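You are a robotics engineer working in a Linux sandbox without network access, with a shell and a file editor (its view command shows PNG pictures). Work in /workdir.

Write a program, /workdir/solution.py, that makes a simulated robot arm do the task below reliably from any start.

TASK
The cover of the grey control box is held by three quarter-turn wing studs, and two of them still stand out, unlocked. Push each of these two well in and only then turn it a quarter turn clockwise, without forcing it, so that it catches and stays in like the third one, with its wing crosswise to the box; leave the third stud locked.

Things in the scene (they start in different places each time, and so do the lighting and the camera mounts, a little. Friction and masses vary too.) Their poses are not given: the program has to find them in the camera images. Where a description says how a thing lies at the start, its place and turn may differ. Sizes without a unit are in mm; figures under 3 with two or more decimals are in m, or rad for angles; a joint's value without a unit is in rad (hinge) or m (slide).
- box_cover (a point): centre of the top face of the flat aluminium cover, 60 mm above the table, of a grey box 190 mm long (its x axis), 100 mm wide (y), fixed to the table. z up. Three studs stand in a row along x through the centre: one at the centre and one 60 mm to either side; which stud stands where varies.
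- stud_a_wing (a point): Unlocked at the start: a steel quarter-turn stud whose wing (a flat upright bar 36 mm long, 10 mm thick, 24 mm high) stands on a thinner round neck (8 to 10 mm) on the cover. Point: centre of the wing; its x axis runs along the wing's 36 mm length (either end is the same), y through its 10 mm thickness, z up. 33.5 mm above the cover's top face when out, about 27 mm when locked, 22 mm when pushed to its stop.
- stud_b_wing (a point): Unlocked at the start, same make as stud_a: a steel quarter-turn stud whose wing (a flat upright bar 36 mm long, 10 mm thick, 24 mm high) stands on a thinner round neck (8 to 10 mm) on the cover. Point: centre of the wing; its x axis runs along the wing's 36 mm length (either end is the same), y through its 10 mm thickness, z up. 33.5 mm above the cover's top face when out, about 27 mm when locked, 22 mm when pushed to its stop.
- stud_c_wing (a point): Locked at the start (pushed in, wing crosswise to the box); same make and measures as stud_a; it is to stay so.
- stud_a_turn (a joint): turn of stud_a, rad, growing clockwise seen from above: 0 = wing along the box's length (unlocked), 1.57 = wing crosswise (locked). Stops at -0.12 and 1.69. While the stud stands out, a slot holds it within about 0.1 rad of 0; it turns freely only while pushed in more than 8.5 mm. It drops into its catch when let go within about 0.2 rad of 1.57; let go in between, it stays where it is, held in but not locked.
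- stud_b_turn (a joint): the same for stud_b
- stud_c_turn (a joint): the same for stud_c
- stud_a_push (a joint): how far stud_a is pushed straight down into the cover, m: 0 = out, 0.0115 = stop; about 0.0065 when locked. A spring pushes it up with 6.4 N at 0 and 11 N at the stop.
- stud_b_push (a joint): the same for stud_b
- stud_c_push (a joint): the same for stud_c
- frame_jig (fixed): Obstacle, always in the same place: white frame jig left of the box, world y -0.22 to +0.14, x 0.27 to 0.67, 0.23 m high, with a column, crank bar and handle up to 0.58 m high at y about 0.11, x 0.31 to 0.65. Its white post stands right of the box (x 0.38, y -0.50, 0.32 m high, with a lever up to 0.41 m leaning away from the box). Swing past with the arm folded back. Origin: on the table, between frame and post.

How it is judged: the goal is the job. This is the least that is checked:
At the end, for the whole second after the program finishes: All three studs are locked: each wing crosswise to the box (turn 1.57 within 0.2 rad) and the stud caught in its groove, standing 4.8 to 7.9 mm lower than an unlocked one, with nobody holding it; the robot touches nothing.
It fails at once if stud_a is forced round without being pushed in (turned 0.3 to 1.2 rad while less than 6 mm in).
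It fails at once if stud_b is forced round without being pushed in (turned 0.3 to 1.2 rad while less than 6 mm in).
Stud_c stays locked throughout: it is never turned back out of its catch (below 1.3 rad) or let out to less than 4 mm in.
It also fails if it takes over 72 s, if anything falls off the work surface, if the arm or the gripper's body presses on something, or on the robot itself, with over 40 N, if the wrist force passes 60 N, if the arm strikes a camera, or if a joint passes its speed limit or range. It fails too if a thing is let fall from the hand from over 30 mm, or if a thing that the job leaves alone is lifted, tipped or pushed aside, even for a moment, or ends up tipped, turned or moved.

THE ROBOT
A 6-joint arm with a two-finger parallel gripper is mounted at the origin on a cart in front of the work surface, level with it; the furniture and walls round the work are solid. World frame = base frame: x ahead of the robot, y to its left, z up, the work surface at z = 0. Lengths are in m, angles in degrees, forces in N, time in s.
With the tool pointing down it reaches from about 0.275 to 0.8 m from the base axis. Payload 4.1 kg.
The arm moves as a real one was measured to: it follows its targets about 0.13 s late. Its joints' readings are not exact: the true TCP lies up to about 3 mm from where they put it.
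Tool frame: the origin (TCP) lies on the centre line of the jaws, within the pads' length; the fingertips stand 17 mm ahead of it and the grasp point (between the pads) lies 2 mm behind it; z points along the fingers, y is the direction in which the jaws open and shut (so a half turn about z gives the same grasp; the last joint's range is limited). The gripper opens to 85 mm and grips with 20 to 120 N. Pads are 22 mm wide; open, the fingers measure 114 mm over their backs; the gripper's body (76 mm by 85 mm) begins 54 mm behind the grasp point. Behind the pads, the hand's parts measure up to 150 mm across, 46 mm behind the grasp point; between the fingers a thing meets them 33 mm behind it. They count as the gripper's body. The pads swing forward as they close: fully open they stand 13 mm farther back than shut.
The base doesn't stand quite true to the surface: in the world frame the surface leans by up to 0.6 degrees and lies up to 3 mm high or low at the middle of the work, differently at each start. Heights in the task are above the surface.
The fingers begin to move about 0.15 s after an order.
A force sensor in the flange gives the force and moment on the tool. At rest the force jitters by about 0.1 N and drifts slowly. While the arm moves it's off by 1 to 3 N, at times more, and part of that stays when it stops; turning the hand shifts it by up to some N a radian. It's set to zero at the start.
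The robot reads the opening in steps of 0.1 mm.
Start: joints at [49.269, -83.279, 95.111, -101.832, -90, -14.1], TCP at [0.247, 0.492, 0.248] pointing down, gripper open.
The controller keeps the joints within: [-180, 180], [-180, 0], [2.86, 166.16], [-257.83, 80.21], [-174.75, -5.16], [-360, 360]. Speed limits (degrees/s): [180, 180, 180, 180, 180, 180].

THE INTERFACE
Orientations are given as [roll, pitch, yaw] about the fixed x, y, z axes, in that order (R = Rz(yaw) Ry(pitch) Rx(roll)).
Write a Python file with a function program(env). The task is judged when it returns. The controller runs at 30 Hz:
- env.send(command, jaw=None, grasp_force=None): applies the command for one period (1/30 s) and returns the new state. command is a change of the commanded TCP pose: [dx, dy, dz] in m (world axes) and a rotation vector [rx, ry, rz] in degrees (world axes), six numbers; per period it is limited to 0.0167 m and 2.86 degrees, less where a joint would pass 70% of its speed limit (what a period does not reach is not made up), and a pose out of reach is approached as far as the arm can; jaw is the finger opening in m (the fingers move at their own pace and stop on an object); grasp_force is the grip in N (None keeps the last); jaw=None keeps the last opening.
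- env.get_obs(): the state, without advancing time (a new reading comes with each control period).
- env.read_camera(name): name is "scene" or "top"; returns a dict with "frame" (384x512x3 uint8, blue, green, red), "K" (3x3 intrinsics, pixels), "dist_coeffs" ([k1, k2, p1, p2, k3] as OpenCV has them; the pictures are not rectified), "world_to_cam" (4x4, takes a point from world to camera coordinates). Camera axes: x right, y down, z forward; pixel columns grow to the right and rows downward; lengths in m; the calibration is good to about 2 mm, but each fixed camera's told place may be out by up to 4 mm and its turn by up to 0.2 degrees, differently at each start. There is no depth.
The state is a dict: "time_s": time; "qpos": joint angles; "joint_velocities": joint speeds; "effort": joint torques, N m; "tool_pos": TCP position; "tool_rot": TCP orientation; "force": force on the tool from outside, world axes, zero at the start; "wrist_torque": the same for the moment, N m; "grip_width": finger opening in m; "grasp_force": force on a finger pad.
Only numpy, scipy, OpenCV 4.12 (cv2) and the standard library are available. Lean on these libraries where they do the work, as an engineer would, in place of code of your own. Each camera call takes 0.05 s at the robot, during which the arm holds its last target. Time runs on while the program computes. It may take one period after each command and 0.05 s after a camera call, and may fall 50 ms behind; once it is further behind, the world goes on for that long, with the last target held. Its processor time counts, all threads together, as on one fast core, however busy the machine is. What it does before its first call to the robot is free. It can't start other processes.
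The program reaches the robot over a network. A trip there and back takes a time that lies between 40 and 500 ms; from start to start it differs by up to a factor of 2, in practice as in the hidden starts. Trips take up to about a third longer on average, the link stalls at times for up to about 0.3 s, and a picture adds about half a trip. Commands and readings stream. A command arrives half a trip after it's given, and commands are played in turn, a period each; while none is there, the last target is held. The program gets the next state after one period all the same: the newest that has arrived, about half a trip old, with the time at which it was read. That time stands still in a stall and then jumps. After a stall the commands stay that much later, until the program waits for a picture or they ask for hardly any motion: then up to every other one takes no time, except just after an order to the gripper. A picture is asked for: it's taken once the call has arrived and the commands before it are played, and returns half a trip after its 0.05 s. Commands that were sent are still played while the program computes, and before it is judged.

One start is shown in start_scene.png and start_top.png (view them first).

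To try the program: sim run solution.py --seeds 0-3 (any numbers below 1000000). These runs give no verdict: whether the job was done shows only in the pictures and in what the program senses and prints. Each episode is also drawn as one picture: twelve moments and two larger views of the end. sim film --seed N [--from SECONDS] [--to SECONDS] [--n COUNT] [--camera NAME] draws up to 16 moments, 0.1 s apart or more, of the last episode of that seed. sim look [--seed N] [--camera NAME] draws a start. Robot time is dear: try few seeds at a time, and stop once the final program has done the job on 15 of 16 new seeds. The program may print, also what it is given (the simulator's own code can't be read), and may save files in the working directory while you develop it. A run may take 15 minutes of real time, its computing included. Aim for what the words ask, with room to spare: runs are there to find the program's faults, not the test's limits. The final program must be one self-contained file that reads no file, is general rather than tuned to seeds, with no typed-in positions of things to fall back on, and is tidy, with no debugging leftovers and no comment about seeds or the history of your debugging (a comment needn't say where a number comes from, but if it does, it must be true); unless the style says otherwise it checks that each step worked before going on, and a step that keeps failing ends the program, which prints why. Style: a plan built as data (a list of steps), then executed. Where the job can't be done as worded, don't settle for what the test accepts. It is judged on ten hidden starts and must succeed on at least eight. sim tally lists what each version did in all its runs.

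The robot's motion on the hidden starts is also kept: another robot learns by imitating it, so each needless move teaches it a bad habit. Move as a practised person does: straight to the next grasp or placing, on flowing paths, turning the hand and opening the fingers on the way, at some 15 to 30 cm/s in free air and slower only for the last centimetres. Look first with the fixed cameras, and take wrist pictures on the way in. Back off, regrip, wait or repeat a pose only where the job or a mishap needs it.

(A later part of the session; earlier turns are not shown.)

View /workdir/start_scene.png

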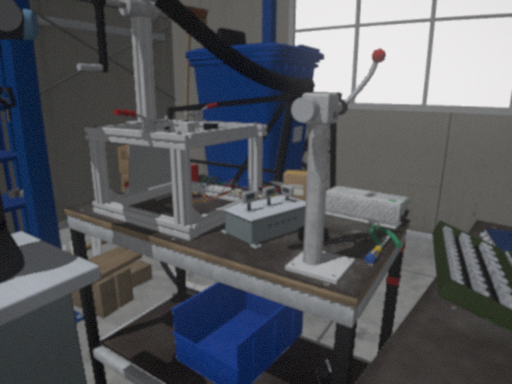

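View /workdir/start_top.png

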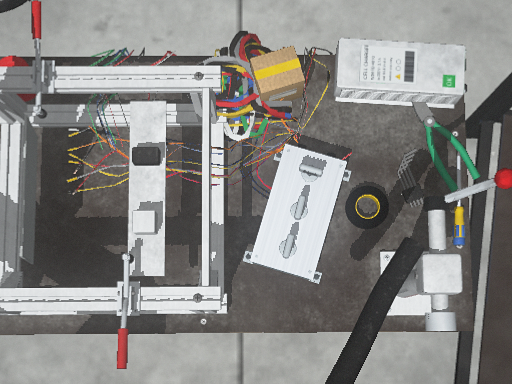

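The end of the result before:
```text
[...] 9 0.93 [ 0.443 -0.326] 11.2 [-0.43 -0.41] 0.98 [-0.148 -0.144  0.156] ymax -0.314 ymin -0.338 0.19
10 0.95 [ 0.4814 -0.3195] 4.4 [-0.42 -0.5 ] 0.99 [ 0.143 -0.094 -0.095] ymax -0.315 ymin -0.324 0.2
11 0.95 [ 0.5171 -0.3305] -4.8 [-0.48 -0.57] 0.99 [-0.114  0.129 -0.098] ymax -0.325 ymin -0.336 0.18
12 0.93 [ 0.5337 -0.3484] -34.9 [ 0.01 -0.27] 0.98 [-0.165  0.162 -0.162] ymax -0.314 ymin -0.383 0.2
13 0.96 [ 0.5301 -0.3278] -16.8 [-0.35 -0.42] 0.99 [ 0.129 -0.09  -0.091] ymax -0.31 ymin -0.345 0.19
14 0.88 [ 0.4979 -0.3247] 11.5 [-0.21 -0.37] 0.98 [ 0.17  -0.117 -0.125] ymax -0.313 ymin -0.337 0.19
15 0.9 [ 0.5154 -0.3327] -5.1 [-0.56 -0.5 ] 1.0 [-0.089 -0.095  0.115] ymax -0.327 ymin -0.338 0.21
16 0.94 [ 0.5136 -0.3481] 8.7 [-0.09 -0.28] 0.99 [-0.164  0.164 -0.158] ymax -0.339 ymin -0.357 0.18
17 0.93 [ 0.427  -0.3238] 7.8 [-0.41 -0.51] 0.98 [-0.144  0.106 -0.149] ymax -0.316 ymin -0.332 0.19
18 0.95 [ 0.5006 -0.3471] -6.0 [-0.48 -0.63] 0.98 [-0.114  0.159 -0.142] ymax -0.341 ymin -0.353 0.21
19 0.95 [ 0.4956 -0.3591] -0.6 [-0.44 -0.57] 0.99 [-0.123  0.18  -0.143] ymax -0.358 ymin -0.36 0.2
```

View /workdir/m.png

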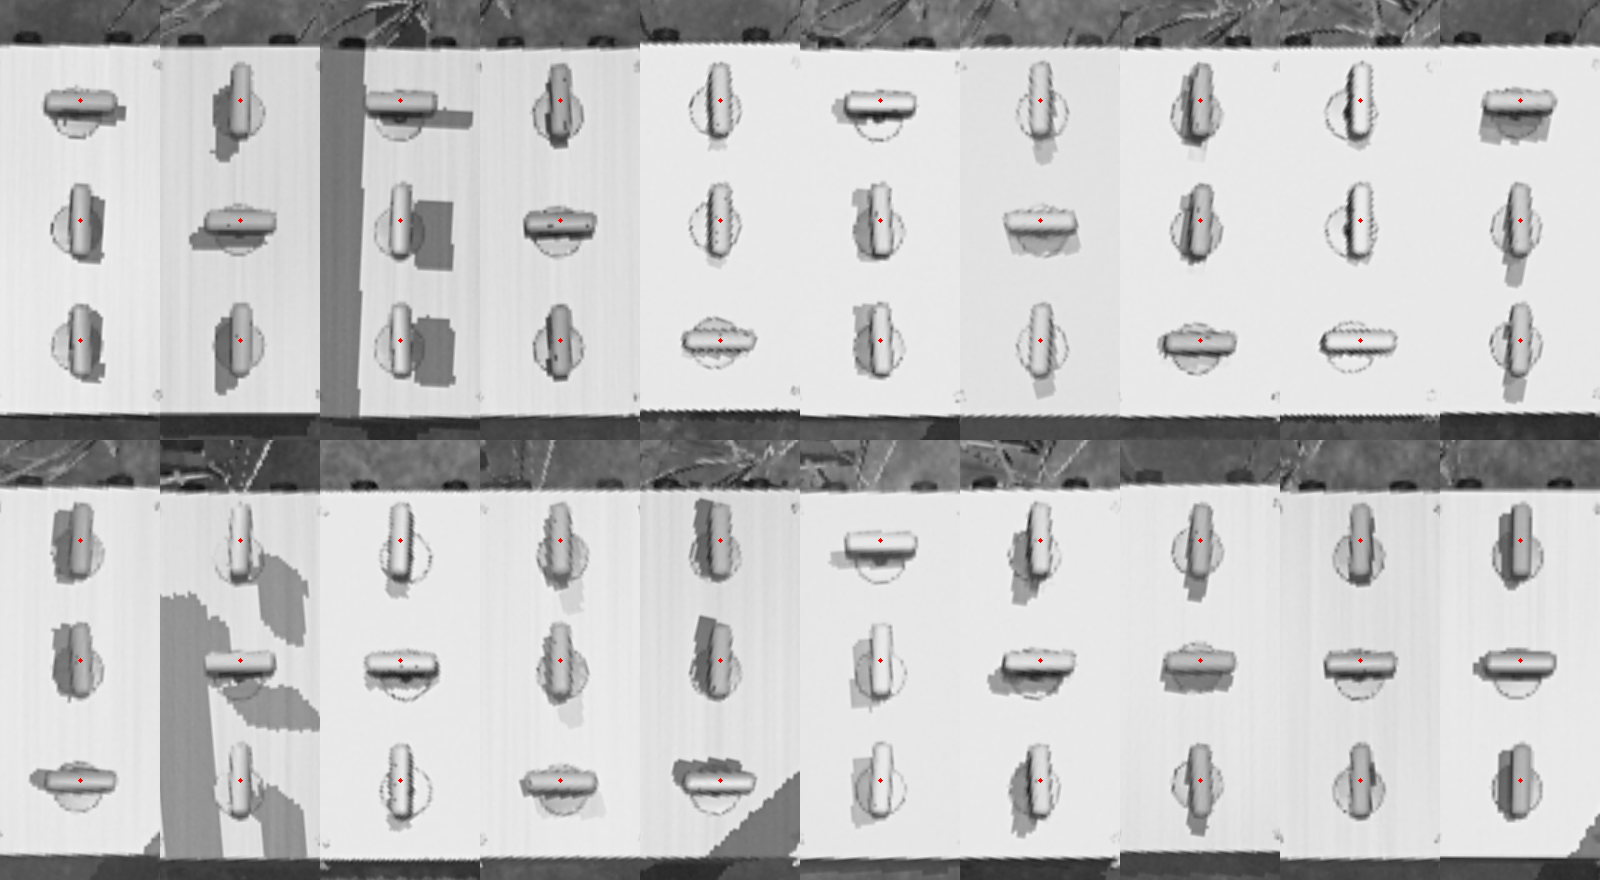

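```bash
cd /workdir; cp vis.py exp1.py; cat >> exp1.py <<'E'
from scipy.interpolate import CubicSpline
import pickle
DT=1/30
LOG=[]
class Arm:
    def __init__(s,env):
        s.env=env; s.o=env.get_obs(); s.p=np.array(s.o['tool_pos']); s.yaw=np.radians(s.o['tool_rot'][2]); s.jaw=0.085; s.tag=''
    def step(s,p=None,yaw=None,jaw=None):
        p=s.p if p is None else np.array(p); yaw=s.yaw if yaw is None else yaw
        if jaw is not None: s.jaw=jaw
        s.o=s.env.send([*(p-s.p),0,0,np.degrees(yaw-s.yaw)],jaw=jaw,grasp_force=20)
        s.p,s.yaw=p.copy(),yaw
        LOG.append(dict(s.o,p=s.p,yaw=yaw,jaw=s.jaw,tag=s.tag))
    def wait(s,n):
        for _ in range(n): s.step()
    def lin(s,d,n):
        p=s.p.copy()
        for i in range(n): s.step(p+np.array(d)*(i+1)/n)
def program(env):
    P=Picture(env.read_camera('top'))
    sc,c0,y0=search_cover(P); c,y,sz,inl=fit_cover(P,c0,y0)
    st=c+rot2(y)@[-.06,0]
    a=Arm(env)
    try:
        W=np.array([a.p,[.205,.22,.31],[.235,0,.345],[.29,-.17,.34],[st[0]-.025,st[1]+.015,.24],[*st,.15]])
        u=np.r_[0,np.cumsum(np.linalg.norm(np.diff(W,axis=0),axis=1))]
        S=CubicSpline(u,W,bc_type='natural'); y0=a.yaw; N=220; a.tag='swing'
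        for i in range(N):
            f=(i+1)/N; f=f*f*(3-2*f)
            a.step(S(f*u[-1]),y0+(y-y0)*min(1,f*1.5),0.036)
            if np.linalg.norm(a.o['force'])>15: print('hit');return
        a.tag='down'; a.lin([0,0,-.05],30); a.wait(20); F0=a.o['force'].copy()
        n=np.r_[rot2(y)[:,1],0]; a.tag='close'
        while a.jaw>0.006 and abs((a.o['force']-F0)@n)<4: a.step(jaw=a.jaw-0.0003)
        a.tag='hold'; a.wait(20)
        sg=np.sign((a.o['force']-F0)@n); off=sg*(a.o['grip_width']-.010)/2
        print('off',off,(a.o['force']-F0)@n)
        a.tag='centre'; a.lin(n*off,10); a.wait(10); a.tag='grip'; a.step(jaw=0); a.wait(25)
        a.tag='side'; a.lin(n*.001,3); a.wait(12); a.lin(-n*.002,3); a.wait(12); a.lin(n*.001,3); a.wait(12)
        t=np.r_[rot2(y)[:,0],0]
        a.tag='along'; a.lin(t*.001,3); a.wait(12); a.lin(-t*.002,3); a.wait(12); a.lin(t*.001,3); a.wait(12)
        a.tag='push'; z=a.p[2]
        while a.o['force'][2]-F0[2]<15 and z-a.p[2]<.016: a.lin([0,0,-.0003],1)
        a.wait(15); a.tag='turn'
        for i in range(90):
            F=a.o['force']-F0
            a.step(a.p+np.r_[F[:2],0]*0.00001,a.yaw-np.radians(1))
            if np.linalg.norm(F)>40: print('hi');break
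        a.wait(15); a.tag='rise'; a.lin([0,0,.007],25); a.wait(10); a.tag='open'; a.step(jaw=.03); a.wait(15); a.lin([0,0,.05],20);a.wait(5)
    finally:
        pickle.dump(LOG,open('/workdir/log1.pkl','wb'))
E
sim run exp1.py --seeds 0; python3 - <<'E'
import pickle,numpy as np
np.set_printoptions(precision=1,suppress=True,linewidth=200,floatmode='fixed')
L=pickle.load(open('log1.pkl','rb'))
for i,l in enumerate(L):
    if i%(10 if l['tag']=='swing' else 3)==0: print(i,l['tag'],'%.2f'%l['time_s'],l['p']*1e3,(l['tool_pos']-l['p'])*1e3,'y %.1f %.1f'%(np.degrees(l['yaw']),l['tool_rot'][2]),'j %.1f %.1f %.1f'%(l['jaw']*1e3,l['grip_width']*1e3,l['grasp_force']),l['force'],l['wrist_torque']*100)
E
```

```text
seed 0: ran (23.74 s)
  peaks (forces smoothed over 0.04 s; joint_speed as a share of its limit): {'wrist_N': 51.66, 'joint_speed': 0.3}
  printed:
    off -0.00011600000000000065 10.551390154751106
    hi
seed 0 drawn, picture: /workdir/pics/film_21_0.png
1 run
0 swing 0.15 [246.5 491.6 248.3] [ 0.0  0.1 -0.0] y 63.4 63.4 j 36.0 85.4 0.0 [-0.0  0.1 -0.1] [ 0.5 -0.5 -0.4]
10 swing 0.49 [245.0 484.9 249.9] [ 1.3  5.5 -1.3] y 62.7 63.2 j 36.0 67.5 0.0 [-0.2  0.5 -0.6] [1.2 0.9 0.1]
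20 swing 0.82 [241.0 467.7 254.0] [ 3.0 13.2 -3.2] y 61.1 62.3 j 36.0 36.0 0.0 [-0.9  0.6  0.3] [ 5.3 -0.8 -0.9]
30 swing 1.16 [235.1 441.1 260.4] [ 4.3 19.3 -4.6] y 58.5 60.4 j 36.0 36.0 0.0 [ 0.4  0.4 -0.2] [ 1.8 -0.2 -0.8]
40 swing 1.49 [227.6 406.2 268.7] [ 5.4 25.0 -5.9] y 55.2 57.6 j 36.0 36.0 0.0 [ 1.0  1.0 -0.4] [ 2.2 -2.8 -0.7]
50 swing 1.82 [219.5 363.8 278.5] [ 5.8 30.1 -6.9] y 51.2 54.0 j 36.0 36.0 0.0 [1.1 0.6 0.1] [ 1.9 -4.9 -1.6]
60 swing 2.15 [211.9 315.1 289.6] [ 5.5 35.6 -8.0] y 46.5 49.9 j 36.0 36.0 0.0 [ 0.2  1.4 -1.0] [ 1.4 -4.5 -1.0]
70 swing 2.49 [206.4 260.9 301.5] [ 3.7 38.2 -8.2] y 41.4 45.0 j 36.0 36.0 0.0 [ 0.3 -0.3 -1.6] [-1.6 -5.0 -0.8]
80 swing 2.83 [205.2 202.0 313.6] [ 0.7 41.3 -8.3] y 35.9 39.8 j 36.0 36.0 0.0 [1.6 0.2 0.2] [-0.8 -5.1 -1.4]
90 swing 3.15 [209.4 139.7 325.3] [-3.1 45.1 -8.3] y 30.1 34.3 j 36.0 36.0 0.0 [ 2.8 -0.2 -1.2] [-1.2 -7.5 -1.6]
100 swing 3.49 [218.8  75.3 335.7] [-6.5 44.9 -7.0] y 24.1 28.3 j 36.0 36.0 0.0 [ 2.5  0.2 -1.3] [-3.6 -5.4 -2.4]
110 swing 3.83 [232.4  10.5 343.9] [-9.4 45.2 -5.5] y 18.0 22.3 j 36.0 36.0 0.0 [ 4.3 -1.7 -0.1] [-5.4 -9.5 -2.9]
120 swing 4.15 [249.2 -53.0 348.8] [-11.9  46.0  -3.1] y 11.9 16.3 j 36.0 36.0 0.0 [ 3.6 -2.6 -0.8] [ -4.0 -11.2  -3.5]
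130 swing 4.49 [ 269.0 -114.8  348.0] [-13.8  43.1   1.3] y 6.0 10.1 j 36.0 36.0 0.0 [ 4.2 -1.8 -0.9] [-10.6 -13.7  -5.4]
140 swing 4.83 [ 291.9 -174.6  339.0] [-16.1  41.6   7.2] y 3.7 4.4 j 36.0 36.0 0.0 [ 4.3 -3.1 -1.4] [-10.4 -13.0  -4.8]
150 swing 5.15 [ 317.0 -230.3  320.9] [-18.0  39.8  14.0] y 3.7 3.7 j 36.0 36.0 0.0 [ 0.9 -4.0 -1.3] [-11.4  -9.6  -3.9]
160 swing 5.49 [ 340.7 -275.9  294.8] [-16.3  30.8  19.0] y 3.7 3.7 j 36.0 36.0 0.0 [ 3.8 -4.5  1.0] [-15.2 -14.5  -5.0]
170 swing 5.83 [ 360.3 -307.6  262.9] [-13.3  20.8  22.7] y 3.7 3.7 j 36.0 36.0 0.0 [ 4.5 -4.5  0.3] [-14.0 -16.0  -3.9]
180 swing 6.16 [ 374.6 -324.8  228.6] [-9.5 10.8 24.1] y 3.7 3.7 j 36.0 36.0 0.0 [ 3.1 -3.2  0.4] [-12.6 -12.5  -3.6]
190 swing 6.48 [ 384.2 -331.7  196.3] [-6.6  4.4 23.0] y 3.7 3.7 j 36.0 36.0 0.0 [ 3.1 -4.1  0.2] [-13.0 -13.8  -4.7]
200 swing 6.83 [ 390.6 -334.2  170.7] [-4.2  1.6 17.1] y 3.7 3.7 j 36.0 36.0 0.0 [ 5.2 -3.7  0.1] [-11.6 -14.8  -5.4]
210 swing 7.16 [ 394.4 -335.3  154.8] [-2.4  0.6 10.3] y 3.7 3.7 j 36.0 36.0 0.0 [ 4.6 -2.7  1.6] [-13.1 -14.6  -4.5]
222 down 7.56 [ 395.5 -335.6  145.0] [-0.3  0.1  6.2] y 3.7 3.7 j 36.0 36.0 0.0 [ 4.7 -3.0  0.1] [-10.1 -14.7  -5.0]
225 down 7.66 [ 395.5 -335.6  140.0] [-0.0 -0.0  9.1] y 3.7 3.7 j 36.0 36.0 0.0 [ 4.3 -3.3  0.3] [-12.2 -15.7  -5.0]
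228 down 7.76 [ 395.5 -335.6  135.0] [-0.0  0.0  9.8] y 3.7 3.7 j 36.0 36.0 0.0 [ 4.2 -2.9  0.6] [-11.2 -14.6  -5.4]
231 down 7.86 [ 395.5 -335.6  130.0] [ 0.0 -0.0  9.9] y 3.7 3.7 j 36.0 36.0 0.0 [ 5.0 -3.7  1.2] [-13.0 -16.1  -4.8]
234 down 7.96 [ 395.5 -335.6  125.0] [ 0.0 -0.0 10.0] y 3.7 3.7 j 36.0 36.0 0.0 [ 3.4 -3.7  0.1] [-12.6 -11.3  -3.6]
237 down 8.06 [ 395.5 -335.6  120.0] [ 0.0 -0.0 10.0] y 3.7 3.7 j 36.0 36.0 0.0 [ 4.7 -3.1 -0.4] [-10.9 -15.7  -5.4]
240 down 8.16 [ 395.5 -335.6  115.0] [ 0.0 -0.0 10.0] y 3.7 3.7 j 36.0 36.0 0.0 [ 3.8 -3.9 -0.1] [-13.1 -14.9  -5.9]
243 down 8.26 [ 395.5 -335.6  110.0] [ 0.0 -0.0 10.0] y 3.7 3.7 j 36.0 36.0 0.0 [ 4.8 -3.9  0.2] [-11.5 -13.4  -3.9]
246 down 8.36 [ 395.5 -335.6  105.0] [ 0.0 -0.0 10.0] y 3.7 3.7 j 36.0 36.0 0.0 [ 3.9 -5.1  0.2] [-13.6 -14.5  -5.2]
249 down 8.45 [ 395.5 -335.6  100.0] [ 0.0 -0.0 10.4] y 3.7 3.7 j 36.0 36.0 0.0 [ 3.6 -3.3  0.8] [-11.6 -14.2  -5.4]
252 down 8.56 [ 395.5 -335.6  100.0] [ 0.0 -0.0  5.0] y 3.7 3.7 j 36.0 36.0 0.0 [ 4.0 -3.5  0.5] [ -9.6 -12.8  -3.7]
255 down 8.66 [ 395.5 -335.6  100.0] [-0.1  0.1  1.2] y 3.7 3.7 j 36.0 36.0 0.0 [ 3.7 -4.4 -0.8] [-12.5 -11.4  -4.3]
258 down 8.76 [ 395.5 -335.6  100.0] [-0.0  0.0  0.2] y 3.7 3.7 j 36.0 36.0 0.0 [ 4.6 -3.2  0.0] [-11.7 -14.9  -5.3]
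261 down 8.86 [ 395.5 -335.6  100.0] [-0.0  0.0  0.0] y 3.7 3.7 j 36.0 36.0 0.0 [ 4.2 -3.5 -0.2] [-12.3 -13.7  -4.0]
264 down 8.96 [ 395.5 -335.6  100.0] [ 0.0 -0.0  0.0] y 3.7 3.7 j 36.0 36.0 0.0 [ 4.5 -3.4  0.2] [-12.1 -13.2  -4.3]
267 down 9.06 [ 395.5 -335.6  100.0] [ 0.0 -0.0  0.0] y 3.7 3.7 j 36.0 36.0 0.0 [ 4.0 -3.3  0.1] [-12.4 -13.1  -4.7]
270 close 9.15 [ 395.5 -335.6  100.0] [ 0.0 -0.0 -0.0] y 3.7 3.7 j 35.7 36.0 0.0 [ 4.1 -3.6  0.1] [-11.3 -13.2  -4.6]
273 close 9.26 [ 395.5 -335.6  100.0] [ 0.0  0.0 -0.0] y 3.7 3.7 j 34.8 36.0 0.0 [ 3.8 -3.6  0.1] [-12.4 -13.6  -3.7]
276 close 9.36 [ 395.5 -335.6  100.0] [ 0.0 -0.0 -0.0] y 3.7 3.7 j 33.9 36.0 0.0 [ 3.9 -3.3 -0.0] [-11.1 -13.7  -4.3]
279 close 9.45 [ 395.5 -335.6  100.0] [ 0.0 -0.0 -0.0] y 3.7 3.7 j 33.0 35.2 0.0 [ 4.1 -3.5 -0.1] [-11.8 -13.6  -5.1]
282 close 9.56 [ 395.5 -335.6  100.0] [ 0.0  0.0 -0.0] y 3.7 3.7 j 32.1 34.2 0.0 [ 4.3 -3.1  0.3] [-12.5 -14.2  -3.9]
285 close 9.66 [ 395.5 -335.6  100.0] [-0.0  0.0 -0.0] y 3.7 3.7 j 31.2 33.3 0.0 [ 4.1 -3.8  0.0] [-12.7 -13.2  -4.4]
288 close 9.76 [ 395.5 -335.6  100.0] [ 0.0 -0.0 -0.0] y 3.7 3.7 j 30.3 32.9 0.0 [ 4.0 -3.8  0.2] [-12.6 -13.7  -4.8]
291 close 9.86 [ 395.5 -335.6  100.0] [ 0.0 -0.0  0.0] y 3.7 3.7 j 29.4 32.0 0.0 [ 3.6 -3.5 -0.1] [-11.3 -13.6  -4.0]
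294 close 9.96 [ 395.5 -335.6  100.0] [ 0.0  0.0 -0.0] y 3.7 3.7 j 28.5 31.1 0.0 [ 4.2 -3.8  0.3] [-12.4 -13.0  -4.2]
297 close 10.05 [ 395.5 -335.6  100.0] [ 0.0 -0.0 -0.0] y 3.7 3.7 j 27.6 30.3 0.0 [ 4.0 -3.8 -0.0] [-12.3 -14.5  -3.8]
300 close 10.16 [ 395.5 -335.6  100.0] [ 0.0 -0.0  0.0] y 3.7 3.7 j 26.7 29.3 0.0 [ 4.2 -3.5  0.3] [-11.7 -13.7  -4.1]
303 close 10.26 [ 395.5 -335.6  100.0] [ 0.0 -0.0  0.0] y 3.7 3.7 j 25.8 28.4 0.0 [ 3.8 -3.5  0.3] [-13.0 -13.6  -5.0]
306 close 10.36 [ 395.5 -335.6  100.0] [ 0.0 -0.0 -0.0] y 3.7 3.7 j 24.9 27.5 0.0 [ 4.2 -3.9  0.3] [-12.0 -13.7  -3.9]
309 close 10.46 [ 395.5 -335.6  100.0] [ 0.0 -0.0 -0.0] y 3.7 3.7 j 24.0 26.6 0.0 [ 4.0 -3.8  0.5] [-12.1 -13.5  -4.2]
312 close 10.56 [ 395.5 -335.6  100.0] [ 0.0 -0.0  0.0] y 3.7 3.7 j 23.1 25.8 0.0 [ 3.8 -3.5  0.5] [-11.2 -12.7  -5.4]
315 close 10.66 [ 395.5 -335.6  100.0] [ 0.0 -0.0  0.0] y 3.7 3.7 j 22.2 24.7 0.0 [ 4.5 -3.9  0.2] [-12.6 -13.6  -4.9]
318 close 10.76 [ 395.5 -335.6  100.0] [ 0.0 -0.0 -0.0] y 3.7 3.7 j 21.3 23.8 0.0 [ 4.0 -3.9  0.2] [-11.7 -12.9  -4.8]
321 close 10.85 [ 395.5 -335.6  100.0] [-0.0  0.0 -0.0] y 3.7 3.7 j 20.4 23.1 0.0 [ 4.0 -3.5  0.1] [-11.4 -13.3  -5.4]
324 close 10.96 [ 395.5 -335.6  100.0] [ 0.0 -0.0 -0.0] y 3.7 3.7 j 19.5 22.1 0.0 [ 4.1 -3.6  0.0] [-13.4 -14.0  -4.2]
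327 close 11.06 [ 395.5 -335.6  100.0] [ 0.0 -0.0  0.0] y 3.7 3.7 j 18.6 21.2 0.0 [ 4.3 -4.0  0.1] [-12.6 -13.3  -5.4]
330 close 11.15 [ 395.5 -335.6  100.0] [ 0.0  0.0 -0.0] y 3.7 3.7 j 17.7 20.4 0.0 [ 4.1 -3.6 -0.2] [-13.0 -14.3  -5.1]
333 close 11.26 [ 395.5 -335.6  100.0] [ 0.0 -0.0  0.0] y 3.7 3.7 j 16.8 19.4 0.0 [ 3.9 -3.9  0.2] [-12.4 -13.6  -5.1]
336 close 11.36 [ 395.5 -335.6  100.0] [ 0.0 -0.0 -0.0] y 3.7 3.7 j 15.9 18.5 0.0 [ 3.8 -3.5  0.1] [-12.5 -13.1  -4.1]
339 close 11.46 [ 395.5 -335.6  100.0] [ 0.0 -0.0  0.0] y 3.7 3.7 j 15.0 17.6 0.0 [ 4.4 -3.7  0.4] [-12.3 -13.8  -4.5]
342 close 11.56 [ 395.5 -335.6  100.0] [-0.0  0.0 -0.0] y 3.7 3.7 j 14.1 16.7 0.0 [ 3.9 -3.8  0.4] [-11.3 -14.1  -4.5]
345 close 11.66 [ 395.5 -335.6  100.0] [ 0.0 -0.0  0.0] y 3.7 3.7 j 13.2 15.8 0.0 [ 4.0 -3.7  0.4] [-12.4 -13.0  -4.6]
348 close 11.76 [ 395.5 -335.6  100.0] [-0.0 -0.0  0.0] y 3.7 3.7 j 12.3 14.9 0.0 [ 3.9 -3.4  0.2] [-12.4 -14.5  -4.9]
351 close 11.86 [ 395.5 -335.6  100.0] [ 0.0 -0.0  0.0] y 3.7 3.7 j 11.4 14.1 0.0 [ 4.1 -3.2  0.5] [-11.3 -13.5  -4.9]
354 close 11.96 [ 395.5 -335.6  100.0] [ 0.0  0.1 -0.0] y 3.7 3.7 j 10.5 13.0 0.5 [ 4.9 -2.5  0.6] [ 18.7 -26.7  -4.3]
357 close 12.06 [ 395.5 -335.6  100.0] [ 0.1  0.2 -0.0] y 3.7 3.7 j 9.6 12.3 1.8 [4.8 0.1 2.2] [ 82.8 -24.2  -5.0]
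360 hold 12.16 [ 395.5 -335.6  100.0] [ 0.1  0.4 -0.0] y 3.7 3.7 j 9.3 11.4 3.4 [3.7 3.4 4.8] [173.0   0.2  -4.3]
363 hold 12.26 [ 395.5 -335.6  100.0] [ 0.1  0.6 -0.0] y 3.7 3.7 j 9.3 10.5 4.9 [2.9 6.4 6.1] [250.5  19.6  -4.5]
366 hold 12.36 [ 395.5 -335.6  100.0] [ 0.1  0.9 -0.1] y 3.7 3.7 j 9.3 9.8 15.4 [2.6 7.7 5.9] [297.0  27.1  -7.5]
369 hold 12.46 [ 395.5 -335.6  100.0] [ 0.1  0.9 -0.1] y 3.7 3.7 j 9.3 9.8 18.9 [2.1 7.5 6.2] [288.7  26.9  -7.1]
372 hold 12.56 [ 395.5 -335.6  100.0] [ 0.1  0.9 -0.2] y 3.7 3.7 j 9.3 9.8 18.9 [2.2 7.3 6.4] [288.5  28.0  -7.3]
375 hold 12.66 [ 395.5 -335.6  100.0] [ 0.1  0.9 -0.2] y 3.7 3.7 j 9.3 9.8 18.9 [2.8 7.7 7.0] [288.5  27.3  -6.8]
378 hold 12.76 [ 395.5 -335.6  100.0] [ 0.1  0.9 -0.1] y 3.7 3.7 j 9.3 9.8 18.9 [2.4 7.2 6.7] [288.5  27.5  -7.4]
381 centre 12.86 [ 395.5 -335.6  100.0] [ 0.1  0.9 -0.2] y 3.7 3.7 j 9.3 9.8 18.9 [2.3 7.3 6.2] [288.5  26.9  -7.0]
384 centre 12.95 [ 395.5 -335.6  100.0] [ 0.1  1.0 -0.1] y 3.7 3.7 j 9.3 9.8 18.9 [2.1 7.5 6.3] [289.3  27.4  -7.1]
387 centre 13.06 [ 395.5 -335.7  100.0] [ 0.1  1.0 -0.2] y 3.7 3.7 j 9.3 9.8 18.9 [2.4 7.5 6.3] [294.1  30.0  -7.7]
390 centre 13.16 [ 395.5 -335.7  100.0] [ 0.1  1.0 -0.2] y 3.7 3.7 j 9.3 9.8 18.9 [2.2 7.5 6.5] [298.2  31.0  -6.6]
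393 centre 13.26 [ 395.5 -335.7  100.0] [ 0.1  1.0 -0.2] y 3.7 3.7 j 9.3 9.8 18.9 [2.4 7.7 6.4] [299.8  33.8  -7.2]
396 centre 13.35 [ 395.5 -335.7  100.0] [ 0.1  0.9 -0.2] y 3.7 3.7 j 9.3 9.8 18.9 [2.1 7.7 6.7] [300.1  35.2  -7.6]
399 grip 13.46 [ 395.5 -335.7  100.0] [ 0.1  0.9 -0.2] y 3.7 3.7 j 0.0 9.8 18.9 [2.0 7.8 6.3] [300.6  36.9  -6.8]
402 grip 13.56 [ 395.5 -335.7  100.0] [ 0.1  0.9 -0.2] y 3.7 3.7 j 0.0 9.8 18.9 [1.9 7.5 6.7] [299.9  36.1  -6.8]
405 grip 13.66 [ 395.5 -335.7  100.0] [ 0.1  0.9 -0.2] y 3.7 3.7 j 0.0 9.6 19.9 [2.3 7.5 6.5] [298.8  37.2  -7.1]
408 grip 13.76 [ 395.5 -335.7  100.0] [ 0.1  0.9 -0.2] y 3.7 3.7 j 0.0 9.6 19.9 [1.9 7.8 6.4] [299.3  36.9  -7.0]
411 grip 13.86 [ 395.5 -335.7  100.0] [ 0.1  0.9 -0.2] y 3.7 3.7 j 0.0 9.6 19.9 [1.7 7.5 6.4] [299.2  36.6  -8.4]
414 grip 13.96 [ 395.5 -335.7  100.0] [ 0.1  0.9 -0.2] y 3.7 3.7 j 0.0 9.6 19.9 [1.6 7.8 6.9] [298.7  36.2  -5.5]
417 grip 14.06 [ 395.5 -335.7  100.0] [ 0.1  0.9 -0.2] y 3.7 3.7 j 0.0 9.6 19.9 [1.9 7.8 6.6] [299.4  37.4  -6.4]
420 grip 14.16 [ 395.5 -335.7  100.0] [ 0.1  0.9 -0.2] y 3.7 3.7 j 0.0 9.6 19.9 [2.2 7.6 6.6] [299.9  36.3  -7.7]
423 grip 14.26 [ 395.5 -335.7  100.0] [ 0.1  0.9 -0.2] y 3.7 3.7 j 0.0 9.6 19.9 [1.8 7.6 6.5] [299.3  36.7  -7.9]
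426 side 14.35 [ 395.5 -335.0  100.0] [ 0.1  0.3 -0.2] y 3.7 3.7 j 0.0 9.6 19.9 [2.0 7.6 6.7] [299.1  37.3  -6.6]
429 side 14.46 [ 395.4 -334.7  100.0] [ 0.2  0.0 -0.2] y 3.7 3.7 j 0.0 9.6 19.8 [2.4 6.4 5.9] [268.3  28.2  -6.2]
432 side 14.56 [ 395.4 -334.7  100.0] [ 0.1  0.3 -0.0] y 3.7 3.7 j 0.0 9.6 19.7 [2.6 2.6 6.1] [171.4  17.3  -5.9]
435 side 14.66 [ 395.4 -334.7  100.0] [0.1 0.3 0.1] y 3.7 3.7 j 0.0 9.6 19.5 [2.9 1.4 4.1] [129.4   1.3  -5.7]
438 side 14.76 [ 395.4 -334.7  100.0] [0.1 0.3 0.1] y 3.7 3.7 j 0.0 9.6 19.5 [3.5 1.1 3.9] [124.4  -1.7  -5.6]
441 side 14.85 [ 395.5 -336.0  100.0] [0.0 1.7 0.1] y 3.7 3.7 j 0.0 9.6 19.5 [3.4 0.8 4.2] [124.7  -2.5  -5.8]
444 side 14.96 [ 395.6 -336.7  100.0] [-0.0  2.2  0.0] y 3.7 3.7 j 0.0 9.6 19.8 [2.5 4.0 6.0] [192.1  19.9  -5.0]
447 side 15.06 [ 395.6 -336.7  100.0] [ 0.0  1.7 -0.2] y 3.7 3.7 j 0.0 9.6 20.3 [ 1.7 11.2  6.3] [393.0  42.7  -6.5]
450 side 15.16 [ 395.6 -336.7  100.0] [ 0.0  1.6 -0.4] y 3.7 3.8 j 0.0 9.6 20.5 [ 1.1 12.7  6.3] [445.9  50.9  -8.5]
453 side 15.26 [ 395.6 -336.7  100.0] [ 0.0  1.6 -0.5] y 3.7 3.8 j 0.0 9.6 20.5 [ 0.9 12.8  6.7] [453.8  52.9  -8.8]
456 side 15.36 [ 395.5 -336.0  100.0] [ 0.1  0.9 -0.5] y 3.7 3.8 j 0.0 9.6 20.5 [ 1.2 12.7  6.6] [455.3  54.7  -8.7]
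459 side 15.46 [ 395.5 -335.7  100.0] [ 0.1  0.7 -0.5] y 3.7 3.8 j 0.0 9.6 20.5 [ 1.7 12.0  6.6] [424.8  46.6  -6.5]
462 side 15.56 [ 395.5 -335.7  100.0] [ 0.1  0.9 -0.3] y 3.7 3.8 j 0.0 9.6 20.2 [1.9 7.7 6.1] [330.0  32.9  -7.7]
465 side 15.66 [ 395.5 -335.7  100.0] [ 0.1  1.0 -0.2] y 3.7 3.8 j 0.0 9.6 20.1 [2.9 7.3 5.3] [304.7  26.5  -7.8]
468 side 15.76 [ 395.5 -335.7  100.0] [ 0.1  1.0 -0.2] y 3.7 3.7 j 0.0 9.6 20.1 [3.3 7.3 5.9] [300.0  23.9  -7.3]
471 along 15.86 [ 396.2 -335.6  100.0] [-0.6  0.9 -0.2] y 3.7 3.7 j 0.0 9.6 20.1 [2.8 7.2 5.7] [300.9  24.2  -7.0]
474 along 15.96 [ 396.5 -335.6  100.0] [-0.8  0.9 -0.2] y 3.7 3.7 j 0.0 9.6 20.2 [1.6 7.5 6.1] [303.8  59.0  -6.6]
477 along 16.06 [ 396.5 -335.6  100.0] [-0.6  0.9 -0.3] y 3.7 3.7 j 0.0 9.6 20.2 [-2.2  7.2  6.0] [299.1 177.4  -6.0]
480 along 16.16 [ 396.5 -335.6  100.0] [-0.5  0.9 -0.4] y 3.7 3.7 j 0.0 9.6 20.2 [-3.9  7.7  6.0] [297.5 210.1  -5.8]
483 along 16.26 [ 396.5 -335.6  100.0] [-0.5  0.9 -0.4] y 3.7 3.7 j 0.0 9.6 20.2 [-4.0  7.7  6.2] [298.3 216.3  -6.2]
486 along 16.36 [ 395.2 -335.7  100.0] [ 0.8  1.0 -0.4] y 3.7 3.7 j 0.0 9.6 20.2 [-4.0  7.7  6.3] [299.3 216.9  -6.1]
489 along 16.40 [ 394.5 -335.7  100.0] [ 1.5  1.1 -0.4] y 3.7 3.7 j 0.0 9.6 20.2 [-4.4  7.4  6.1] [299.6 218.5  -5.4]
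492 along 16.56 [ 394.5 -335.7  100.0] [ 0.9  1.0 -0.2] y 3.7 3.7 j 0.0 9.6 20.1 [6.5 7.5 5.4] [299.7 -77.0  -8.6]
495 along 16.66 [ 394.5 -335.7  100.0] [ 0.7  1.0 -0.0] y 3.7 3.8 j 0.0 9.6 20.1 [8.8 7.9 5.4] [ 302.1 -142.4   -6.5]
498 along 16.76 [ 394.5 -335.7  100.0] [0.7 1.0 0.0] y 3.7 3.8 j 0.0 9.6 20.1 [9.1 8.1 5.2] [ 300.5 -153.4   -6.8]
501 along 16.86 [ 395.2 -335.7  100.0] [0.0 0.9 0.0] y 3.7 3.8 j 0.0 9.6 20.1 [9.3 7.8 5.2] [ 298.8 -155.7   -6.6]
504 along 16.95 [ 395.5 -335.7  100.0] [-0.2  1.0  0.0] y 3.7 3.8 j 0.0 9.6 20.1 [8.5 7.8 5.6] [ 303.6 -132.4   -7.5]
507 along 17.05 [ 395.5 -335.7  100.0] [ 0.0  1.0 -0.1] y 3.7 3.8 j 0.0 9.6 20.1 [4.5 7.8 6.1] [306.2 -17.5  -6.2]
510 along 17.15 [ 395.5 -335.7  100.0] [ 0.1  1.0 -0.2] y 3.7 3.8 j 0.0 9.6 20.1 [2.5 7.7 6.1] [305.2  19.7  -5.2]
513 along 17.26 [ 395.5 -335.7  100.0] [ 0.1  1.0 -0.2] y 3.7 3.7 j 0.0 9.6 20.1 [2.8 8.2 6.3] [305.8  26.6  -6.4]
516 push 17.36 [ 395.5 -335.7   99.4] [0.1 1.0 0.4] y 3.7 3.7 j 0.0 9.6 20.1 [2.4 7.8 6.1] [306.9  28.3  -5.3]
519 push 17.46 [ 395.5 -335.7   98.5] [0.1 1.0 1.2] y 3.7 3.7 j 0.0 9.6 20.1 [2.3 8.1 6.0] [310.1  32.7  -6.5]
522 push 17.56 [ 395.5 -335.7   97.6] [0.1 1.0 1.5] y 3.7 3.7 j 0.0 9.6 20.1 [1.8 7.7 5.3] [310.5  33.7  -6.0]
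525 push 17.66 [ 395.5 -335.7   96.7] [0.1 1.0 1.6] y 3.7 3.7 j 0.0 9.6 20.2 [1.5 8.1 6.0] [313.4  36.6  -5.6]
528 push 17.76 [ 395.5 -335.7   95.8] [0.1 1.0 1.6] y 3.7 3.7 j 0.0 9.6 20.2 [1.4 8.7 6.9] [321.0  38.2  -5.2]
531 push 17.86 [ 395.5 -335.7   94.9] [0.1 1.0 1.7] y 3.7 3.7 j 0.0 9.6 20.3 [2.1 9.4 6.9] [324.7  40.7  -5.2]
534 push 17.96 [ 395.5 -335.7   94.0] [0.1 1.0 1.7] y 3.7 3.7 j 0.0 9.6 20.3 [2.2 8.9 8.1] [328.4  42.0  -6.3]
537 push 18.06 [ 395.5 -335.7   93.1] [0.1 1.0 1.7] y 3.7 3.7 j 0.0 9.6 20.4 [2.6 8.8 8.5] [334.4  43.0  -6.9]
540 push 18.16 [ 395.5 -335.7   92.2] [0.1 1.0 1.7] y 3.7 3.7 j 0.0 9.6 20.5 [2.2 9.0 8.5] [338.2  47.3  -6.8]
543 push 18.25 [ 395.5 -335.7   91.3] [0.1 1.0 1.8] y 3.7 3.7 j 0.0 9.6 20.5 [1.1 8.4 8.8] [340.8  52.3  -5.5]
546 push 18.36 [ 395.5 -335.7   90.4] [0.1 1.0 1.7] y 3.7 3.7 j 0.0 9.6 20.6 [1.7 8.5 9.7] [342.4  53.7  -6.4]
549 push 18.45 [ 395.5 -335.7   89.5] [0.1 1.0 1.8] y 3.7 3.7 j 0.0 9.6 20.6 [ 1.4  8.6 10.1] [349.3  56.3  -5.6]
552 push 18.56 [ 395.5 -335.7   88.6] [0.1 1.0 1.8] y 3.7 3.7 j 0.0 9.6 20.7 [ 1.0  9.2 11.0] [354.7  59.8  -6.0]
555 push 18.66 [ 395.5 -335.7   87.7] [0.1 1.0 1.8] y 3.7 3.7 j 0.0 9.6 20.8 [1.6 9.8 9.8] [359.9  64.0  -6.8]
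558 push 18.75 [ 395.5 -335.7   86.8] [0.1 1.0 1.8] y 3.7 3.7 j 0.0 9.6 20.8 [ 1.0  9.6 10.6] [362.9  67.8  -5.6]
561 push 18.86 [ 395.5 -335.7   86.5] [0.3 0.8 1.7] y 3.7 3.8 j 0.0 9.6 24.6 [-3.6 16.7 30.1] [551.6 207.8  -7.5]
564 push 18.96 [ 395.5 -335.7   86.5] [0.4 0.7 1.6] y 3.7 3.8 j 0.0 9.6 27.5 [-6.7 20.1 41.6] [674.0 307.4  -7.9]
567 push 19.06 [ 395.5 -335.7   86.5] [0.4 0.7 1.5] y 3.7 3.8 j 0.0 9.6 28.0 [-7.7 20.9 43.5] [698.2 330.1  -8.4]
570 push 19.16 [ 395.5 -335.7   86.5] [0.4 0.7 1.5] y 3.7 3.8 j 0.0 9.6 28.1 [-7.7 21.2 43.4] [702.6 332.9  -7.6]
573 push 19.26 [ 395.5 -335.7   86.5] [0.4 0.7 1.5] y 3.7 3.8 j 0.0 9.6 28.1 [-7.7 21.4 43.3] [701.9 334.3  -8.1]
576 turn 19.36 [ 395.4 -335.4   86.5] [0.5 0.5 1.5] y 2.7 3.8 j 0.0 9.6 28.1 [-8.0 21.2 42.9] [701.9 334.6  -8.2]
579 turn 19.46 [ 395.4 -335.4   86.5] [0.5 0.5 1.6] y 2.7 3.5 j 0.0 9.6 28.1 [-7.3 20.6 42.7] [675.4 318.8  -8.7]
582 turn 19.56 [ 395.4 -335.4   86.5] [0.5 0.5 1.6] y 2.7 3.0 j 0.0 9.6 27.6 [-5.7 19.7 42.0] [644.0 297.2  -8.3]
585 turn 19.66 [ 395.4 -335.4   86.5] [0.5 0.5 1.6] y 2.7 2.8 j 0.0 9.6 27.6 [-6.2 20.2 41.9] [640.1 293.7  -7.7]
588 turn 19.75 [ 395.4 -335.4   86.5] [0.5 0.5 1.5] y 2.7 2.8 j 0.0 9.6 27.6 [-6.1 19.6 41.8] [639.2 293.6  -7.8]
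591 rise 19.86 [ 395.4 -335.4   86.8] [0.5 0.5 1.3] y 2.7 2.8 j 0.0 9.6 27.5 [-5.8 19.7 42.3] [638.3 293.7  -6.9]
594 rise 19.96 [ 395.4 -335.4   87.6] [0.5 0.5 0.4] y 2.7 2.8 j 0.0 9.6 27.5 [-5.9 19.7 41.8] [635.4 291.4  -9.0]
597 rise 20.05 [ 395.4 -335.4   88.5] [ 0.4  0.6 -0.3] y 2.7 2.8 j 0.0 9.6 25.6 [-4.2 17.0 32.5] [560.4 235.3  -8.4]
600 rise 20.16 [ 395.4 -335.4   89.3] [ 0.3  0.8 -0.9] y 2.7 2.8 j 0.0 9.6 22.5 [ 0.2 12.0 18.6] [417.0 123.8  -8.8]
603 rise 20.26 [ 395.4 -335.4   90.1] [ 0.2  0.8 -1.5] y 2.7 2.7 j 0.0 9.6 20.8 [ 2.8  8.6 10.3] [317.5  43.2  -7.6]
606 rise 20.36 [ 395.4 -335.4   91.0] [ 0.2  0.8 -1.6] y 2.7 2.7 j 0.0 9.6 20.8 [2.1 7.8 9.6] [312.5  40.0  -7.6]
609 rise 20.46 [ 395.4 -335.4   91.8] [ 0.2  0.8 -1.6] y 2.7 2.7 j 0.0 9.6 20.7 [2.9 7.6 9.0] [308.8  36.4  -7.5]
612 rise 20.56 [ 395.4 -335.4   92.7] [ 0.2  0.8 -1.6] y 2.7 2.7 j 0.0 9.6 20.7 [3.4 7.4 8.6] [303.9  33.0  -9.1]
615 rise 20.65 [ 395.4 -335.4   93.5] [ 0.2  0.8 -1.7] y 2.7 2.7 j 0.0 9.6 20.6 [3.4 7.4 8.1] [301.2  30.2  -8.9]
618 rise 20.76 [ 395.4 -335.4   93.5] [ 0.2  0.8 -0.8] y 2.7 2.7 j 0.0 9.6 20.5 [3.0 7.4 8.0] [298.0  29.5  -6.9]
621 rise 20.86 [ 395.4 -335.4   93.5] [ 0.2  0.8 -0.2] y 2.7 2.7 j 0.0 9.6 20.5 [2.8 6.9 8.3] [295.9  31.0  -7.8]
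624 rise 20.96 [ 395.4 -335.4   93.5] [ 0.2  0.8 -0.0] y 2.7 2.7 j 0.0 9.6 20.5 [3.0 7.0 7.9] [287.8  23.1  -7.8]
627 open 21.06 [ 395.4 -335.4   93.5] [0.2 0.8 0.0] y 2.7 2.7 j 30.0 9.6 20.5 [2.7 6.8 7.9] [287.0  24.2  -7.3]
630 open 21.16 [ 395.4 -335.4   93.5] [0.2 0.8 0.0] y 2.7 2.7 j 30.0 9.6 20.5 [2.8 6.8 7.6] [287.0  23.2  -7.3]
633 open 21.26 [ 395.4 -335.4   93.5] [0.2 0.5 0.1] y 2.7 2.7 j 30.0 13.2 0.0 [ 4.3 -4.1 -0.4] [-19.3  -8.4  -3.6]
636 open 21.36 [ 395.4 -335.4   93.5] [0.0 0.0 0.0] y 2.7 2.7 j 30.0 28.0 0.0 [ 3.8 -2.9 -0.2] [-10.4 -12.2  -4.4]
639 open 21.46 [ 395.4 -335.4   93.5] [0.0 0.0 0.0] y 2.7 2.7 j 30.0 30.0 0.0 [ 3.9 -2.5 -0.8] [-11.2 -12.7  -3.8]
642 open 21.56 [ 395.4 -335.4   96.0] [-0.0  0.0 -2.5] y 2.7 2.7 j 30.0 30.0 0.0 [ 3.9 -2.8 -0.3] [ -9.9 -12.8  -4.0]
645 open 21.65 [ 395.4 -335.4  103.5] [ -0.0   0.0 -10.0] y 2.7 2.7 j 30.0 30.0 0.0 [ 4.0 -2.3 -0.7] [-10.2 -13.4  -4.1]
648 open 21.76 [ 395.4 -335.4  111.0] [ -0.1   0.1 -14.0] y 2.7 2.7 j 30.0 30.0 0.0 [ 4.7 -2.3 -0.3] [-10.0 -15.4  -5.2]
651 open 21.86 [ 395.4 -335.4  118.5] [ -0.0   0.0 -14.8] y 2.7 2.7 j 30.0 30.0 0.0 [ 4.6 -4.8 -0.1] [-15.8 -13.4  -5.3]
654 open 21.96 [ 395.4 -335.4  126.0] [  0.0  -0.0 -14.9] y 2.7 2.7 j 30.0 30.0 0.0 [ 4.3 -2.2 -1.2] [-12.7 -12.3  -4.0]
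657 open 22.05 [ 395.4 -335.4  133.5] [  0.0  -0.0 -15.6] y 2.7 2.7 j 30.0 30.0 0.0 [ 3.6 -3.6 -0.1] [-12.3 -12.8  -3.8]
660 open 22.16 [ 395.4 -335.4  141.0] [  0.0  -0.0 -15.0] y 2.7 2.7 j 30.0 30.0 0.0 [ 3.3 -3.4 -1.5] [-14.3 -13.5  -4.8]
663 open 22.26 [ 395.4 -335.4  143.5] [  0.0  -0.0 -10.0] y 2.7 2.7 j 30.0 30.0 0.0 [ 3.5 -3.9 -0.1] [-13.4 -13.8  -4.6]
666 open 22.36 [ 395.4 -335.4  143.5] [ 0.1 -0.1 -3.1] y 2.7 2.7 j 30.0 30.0 0.0 [ 3.7 -2.3  0.5] [-11.4 -13.8  -4.6]
```

View /workdir/pics/film_21_0.png

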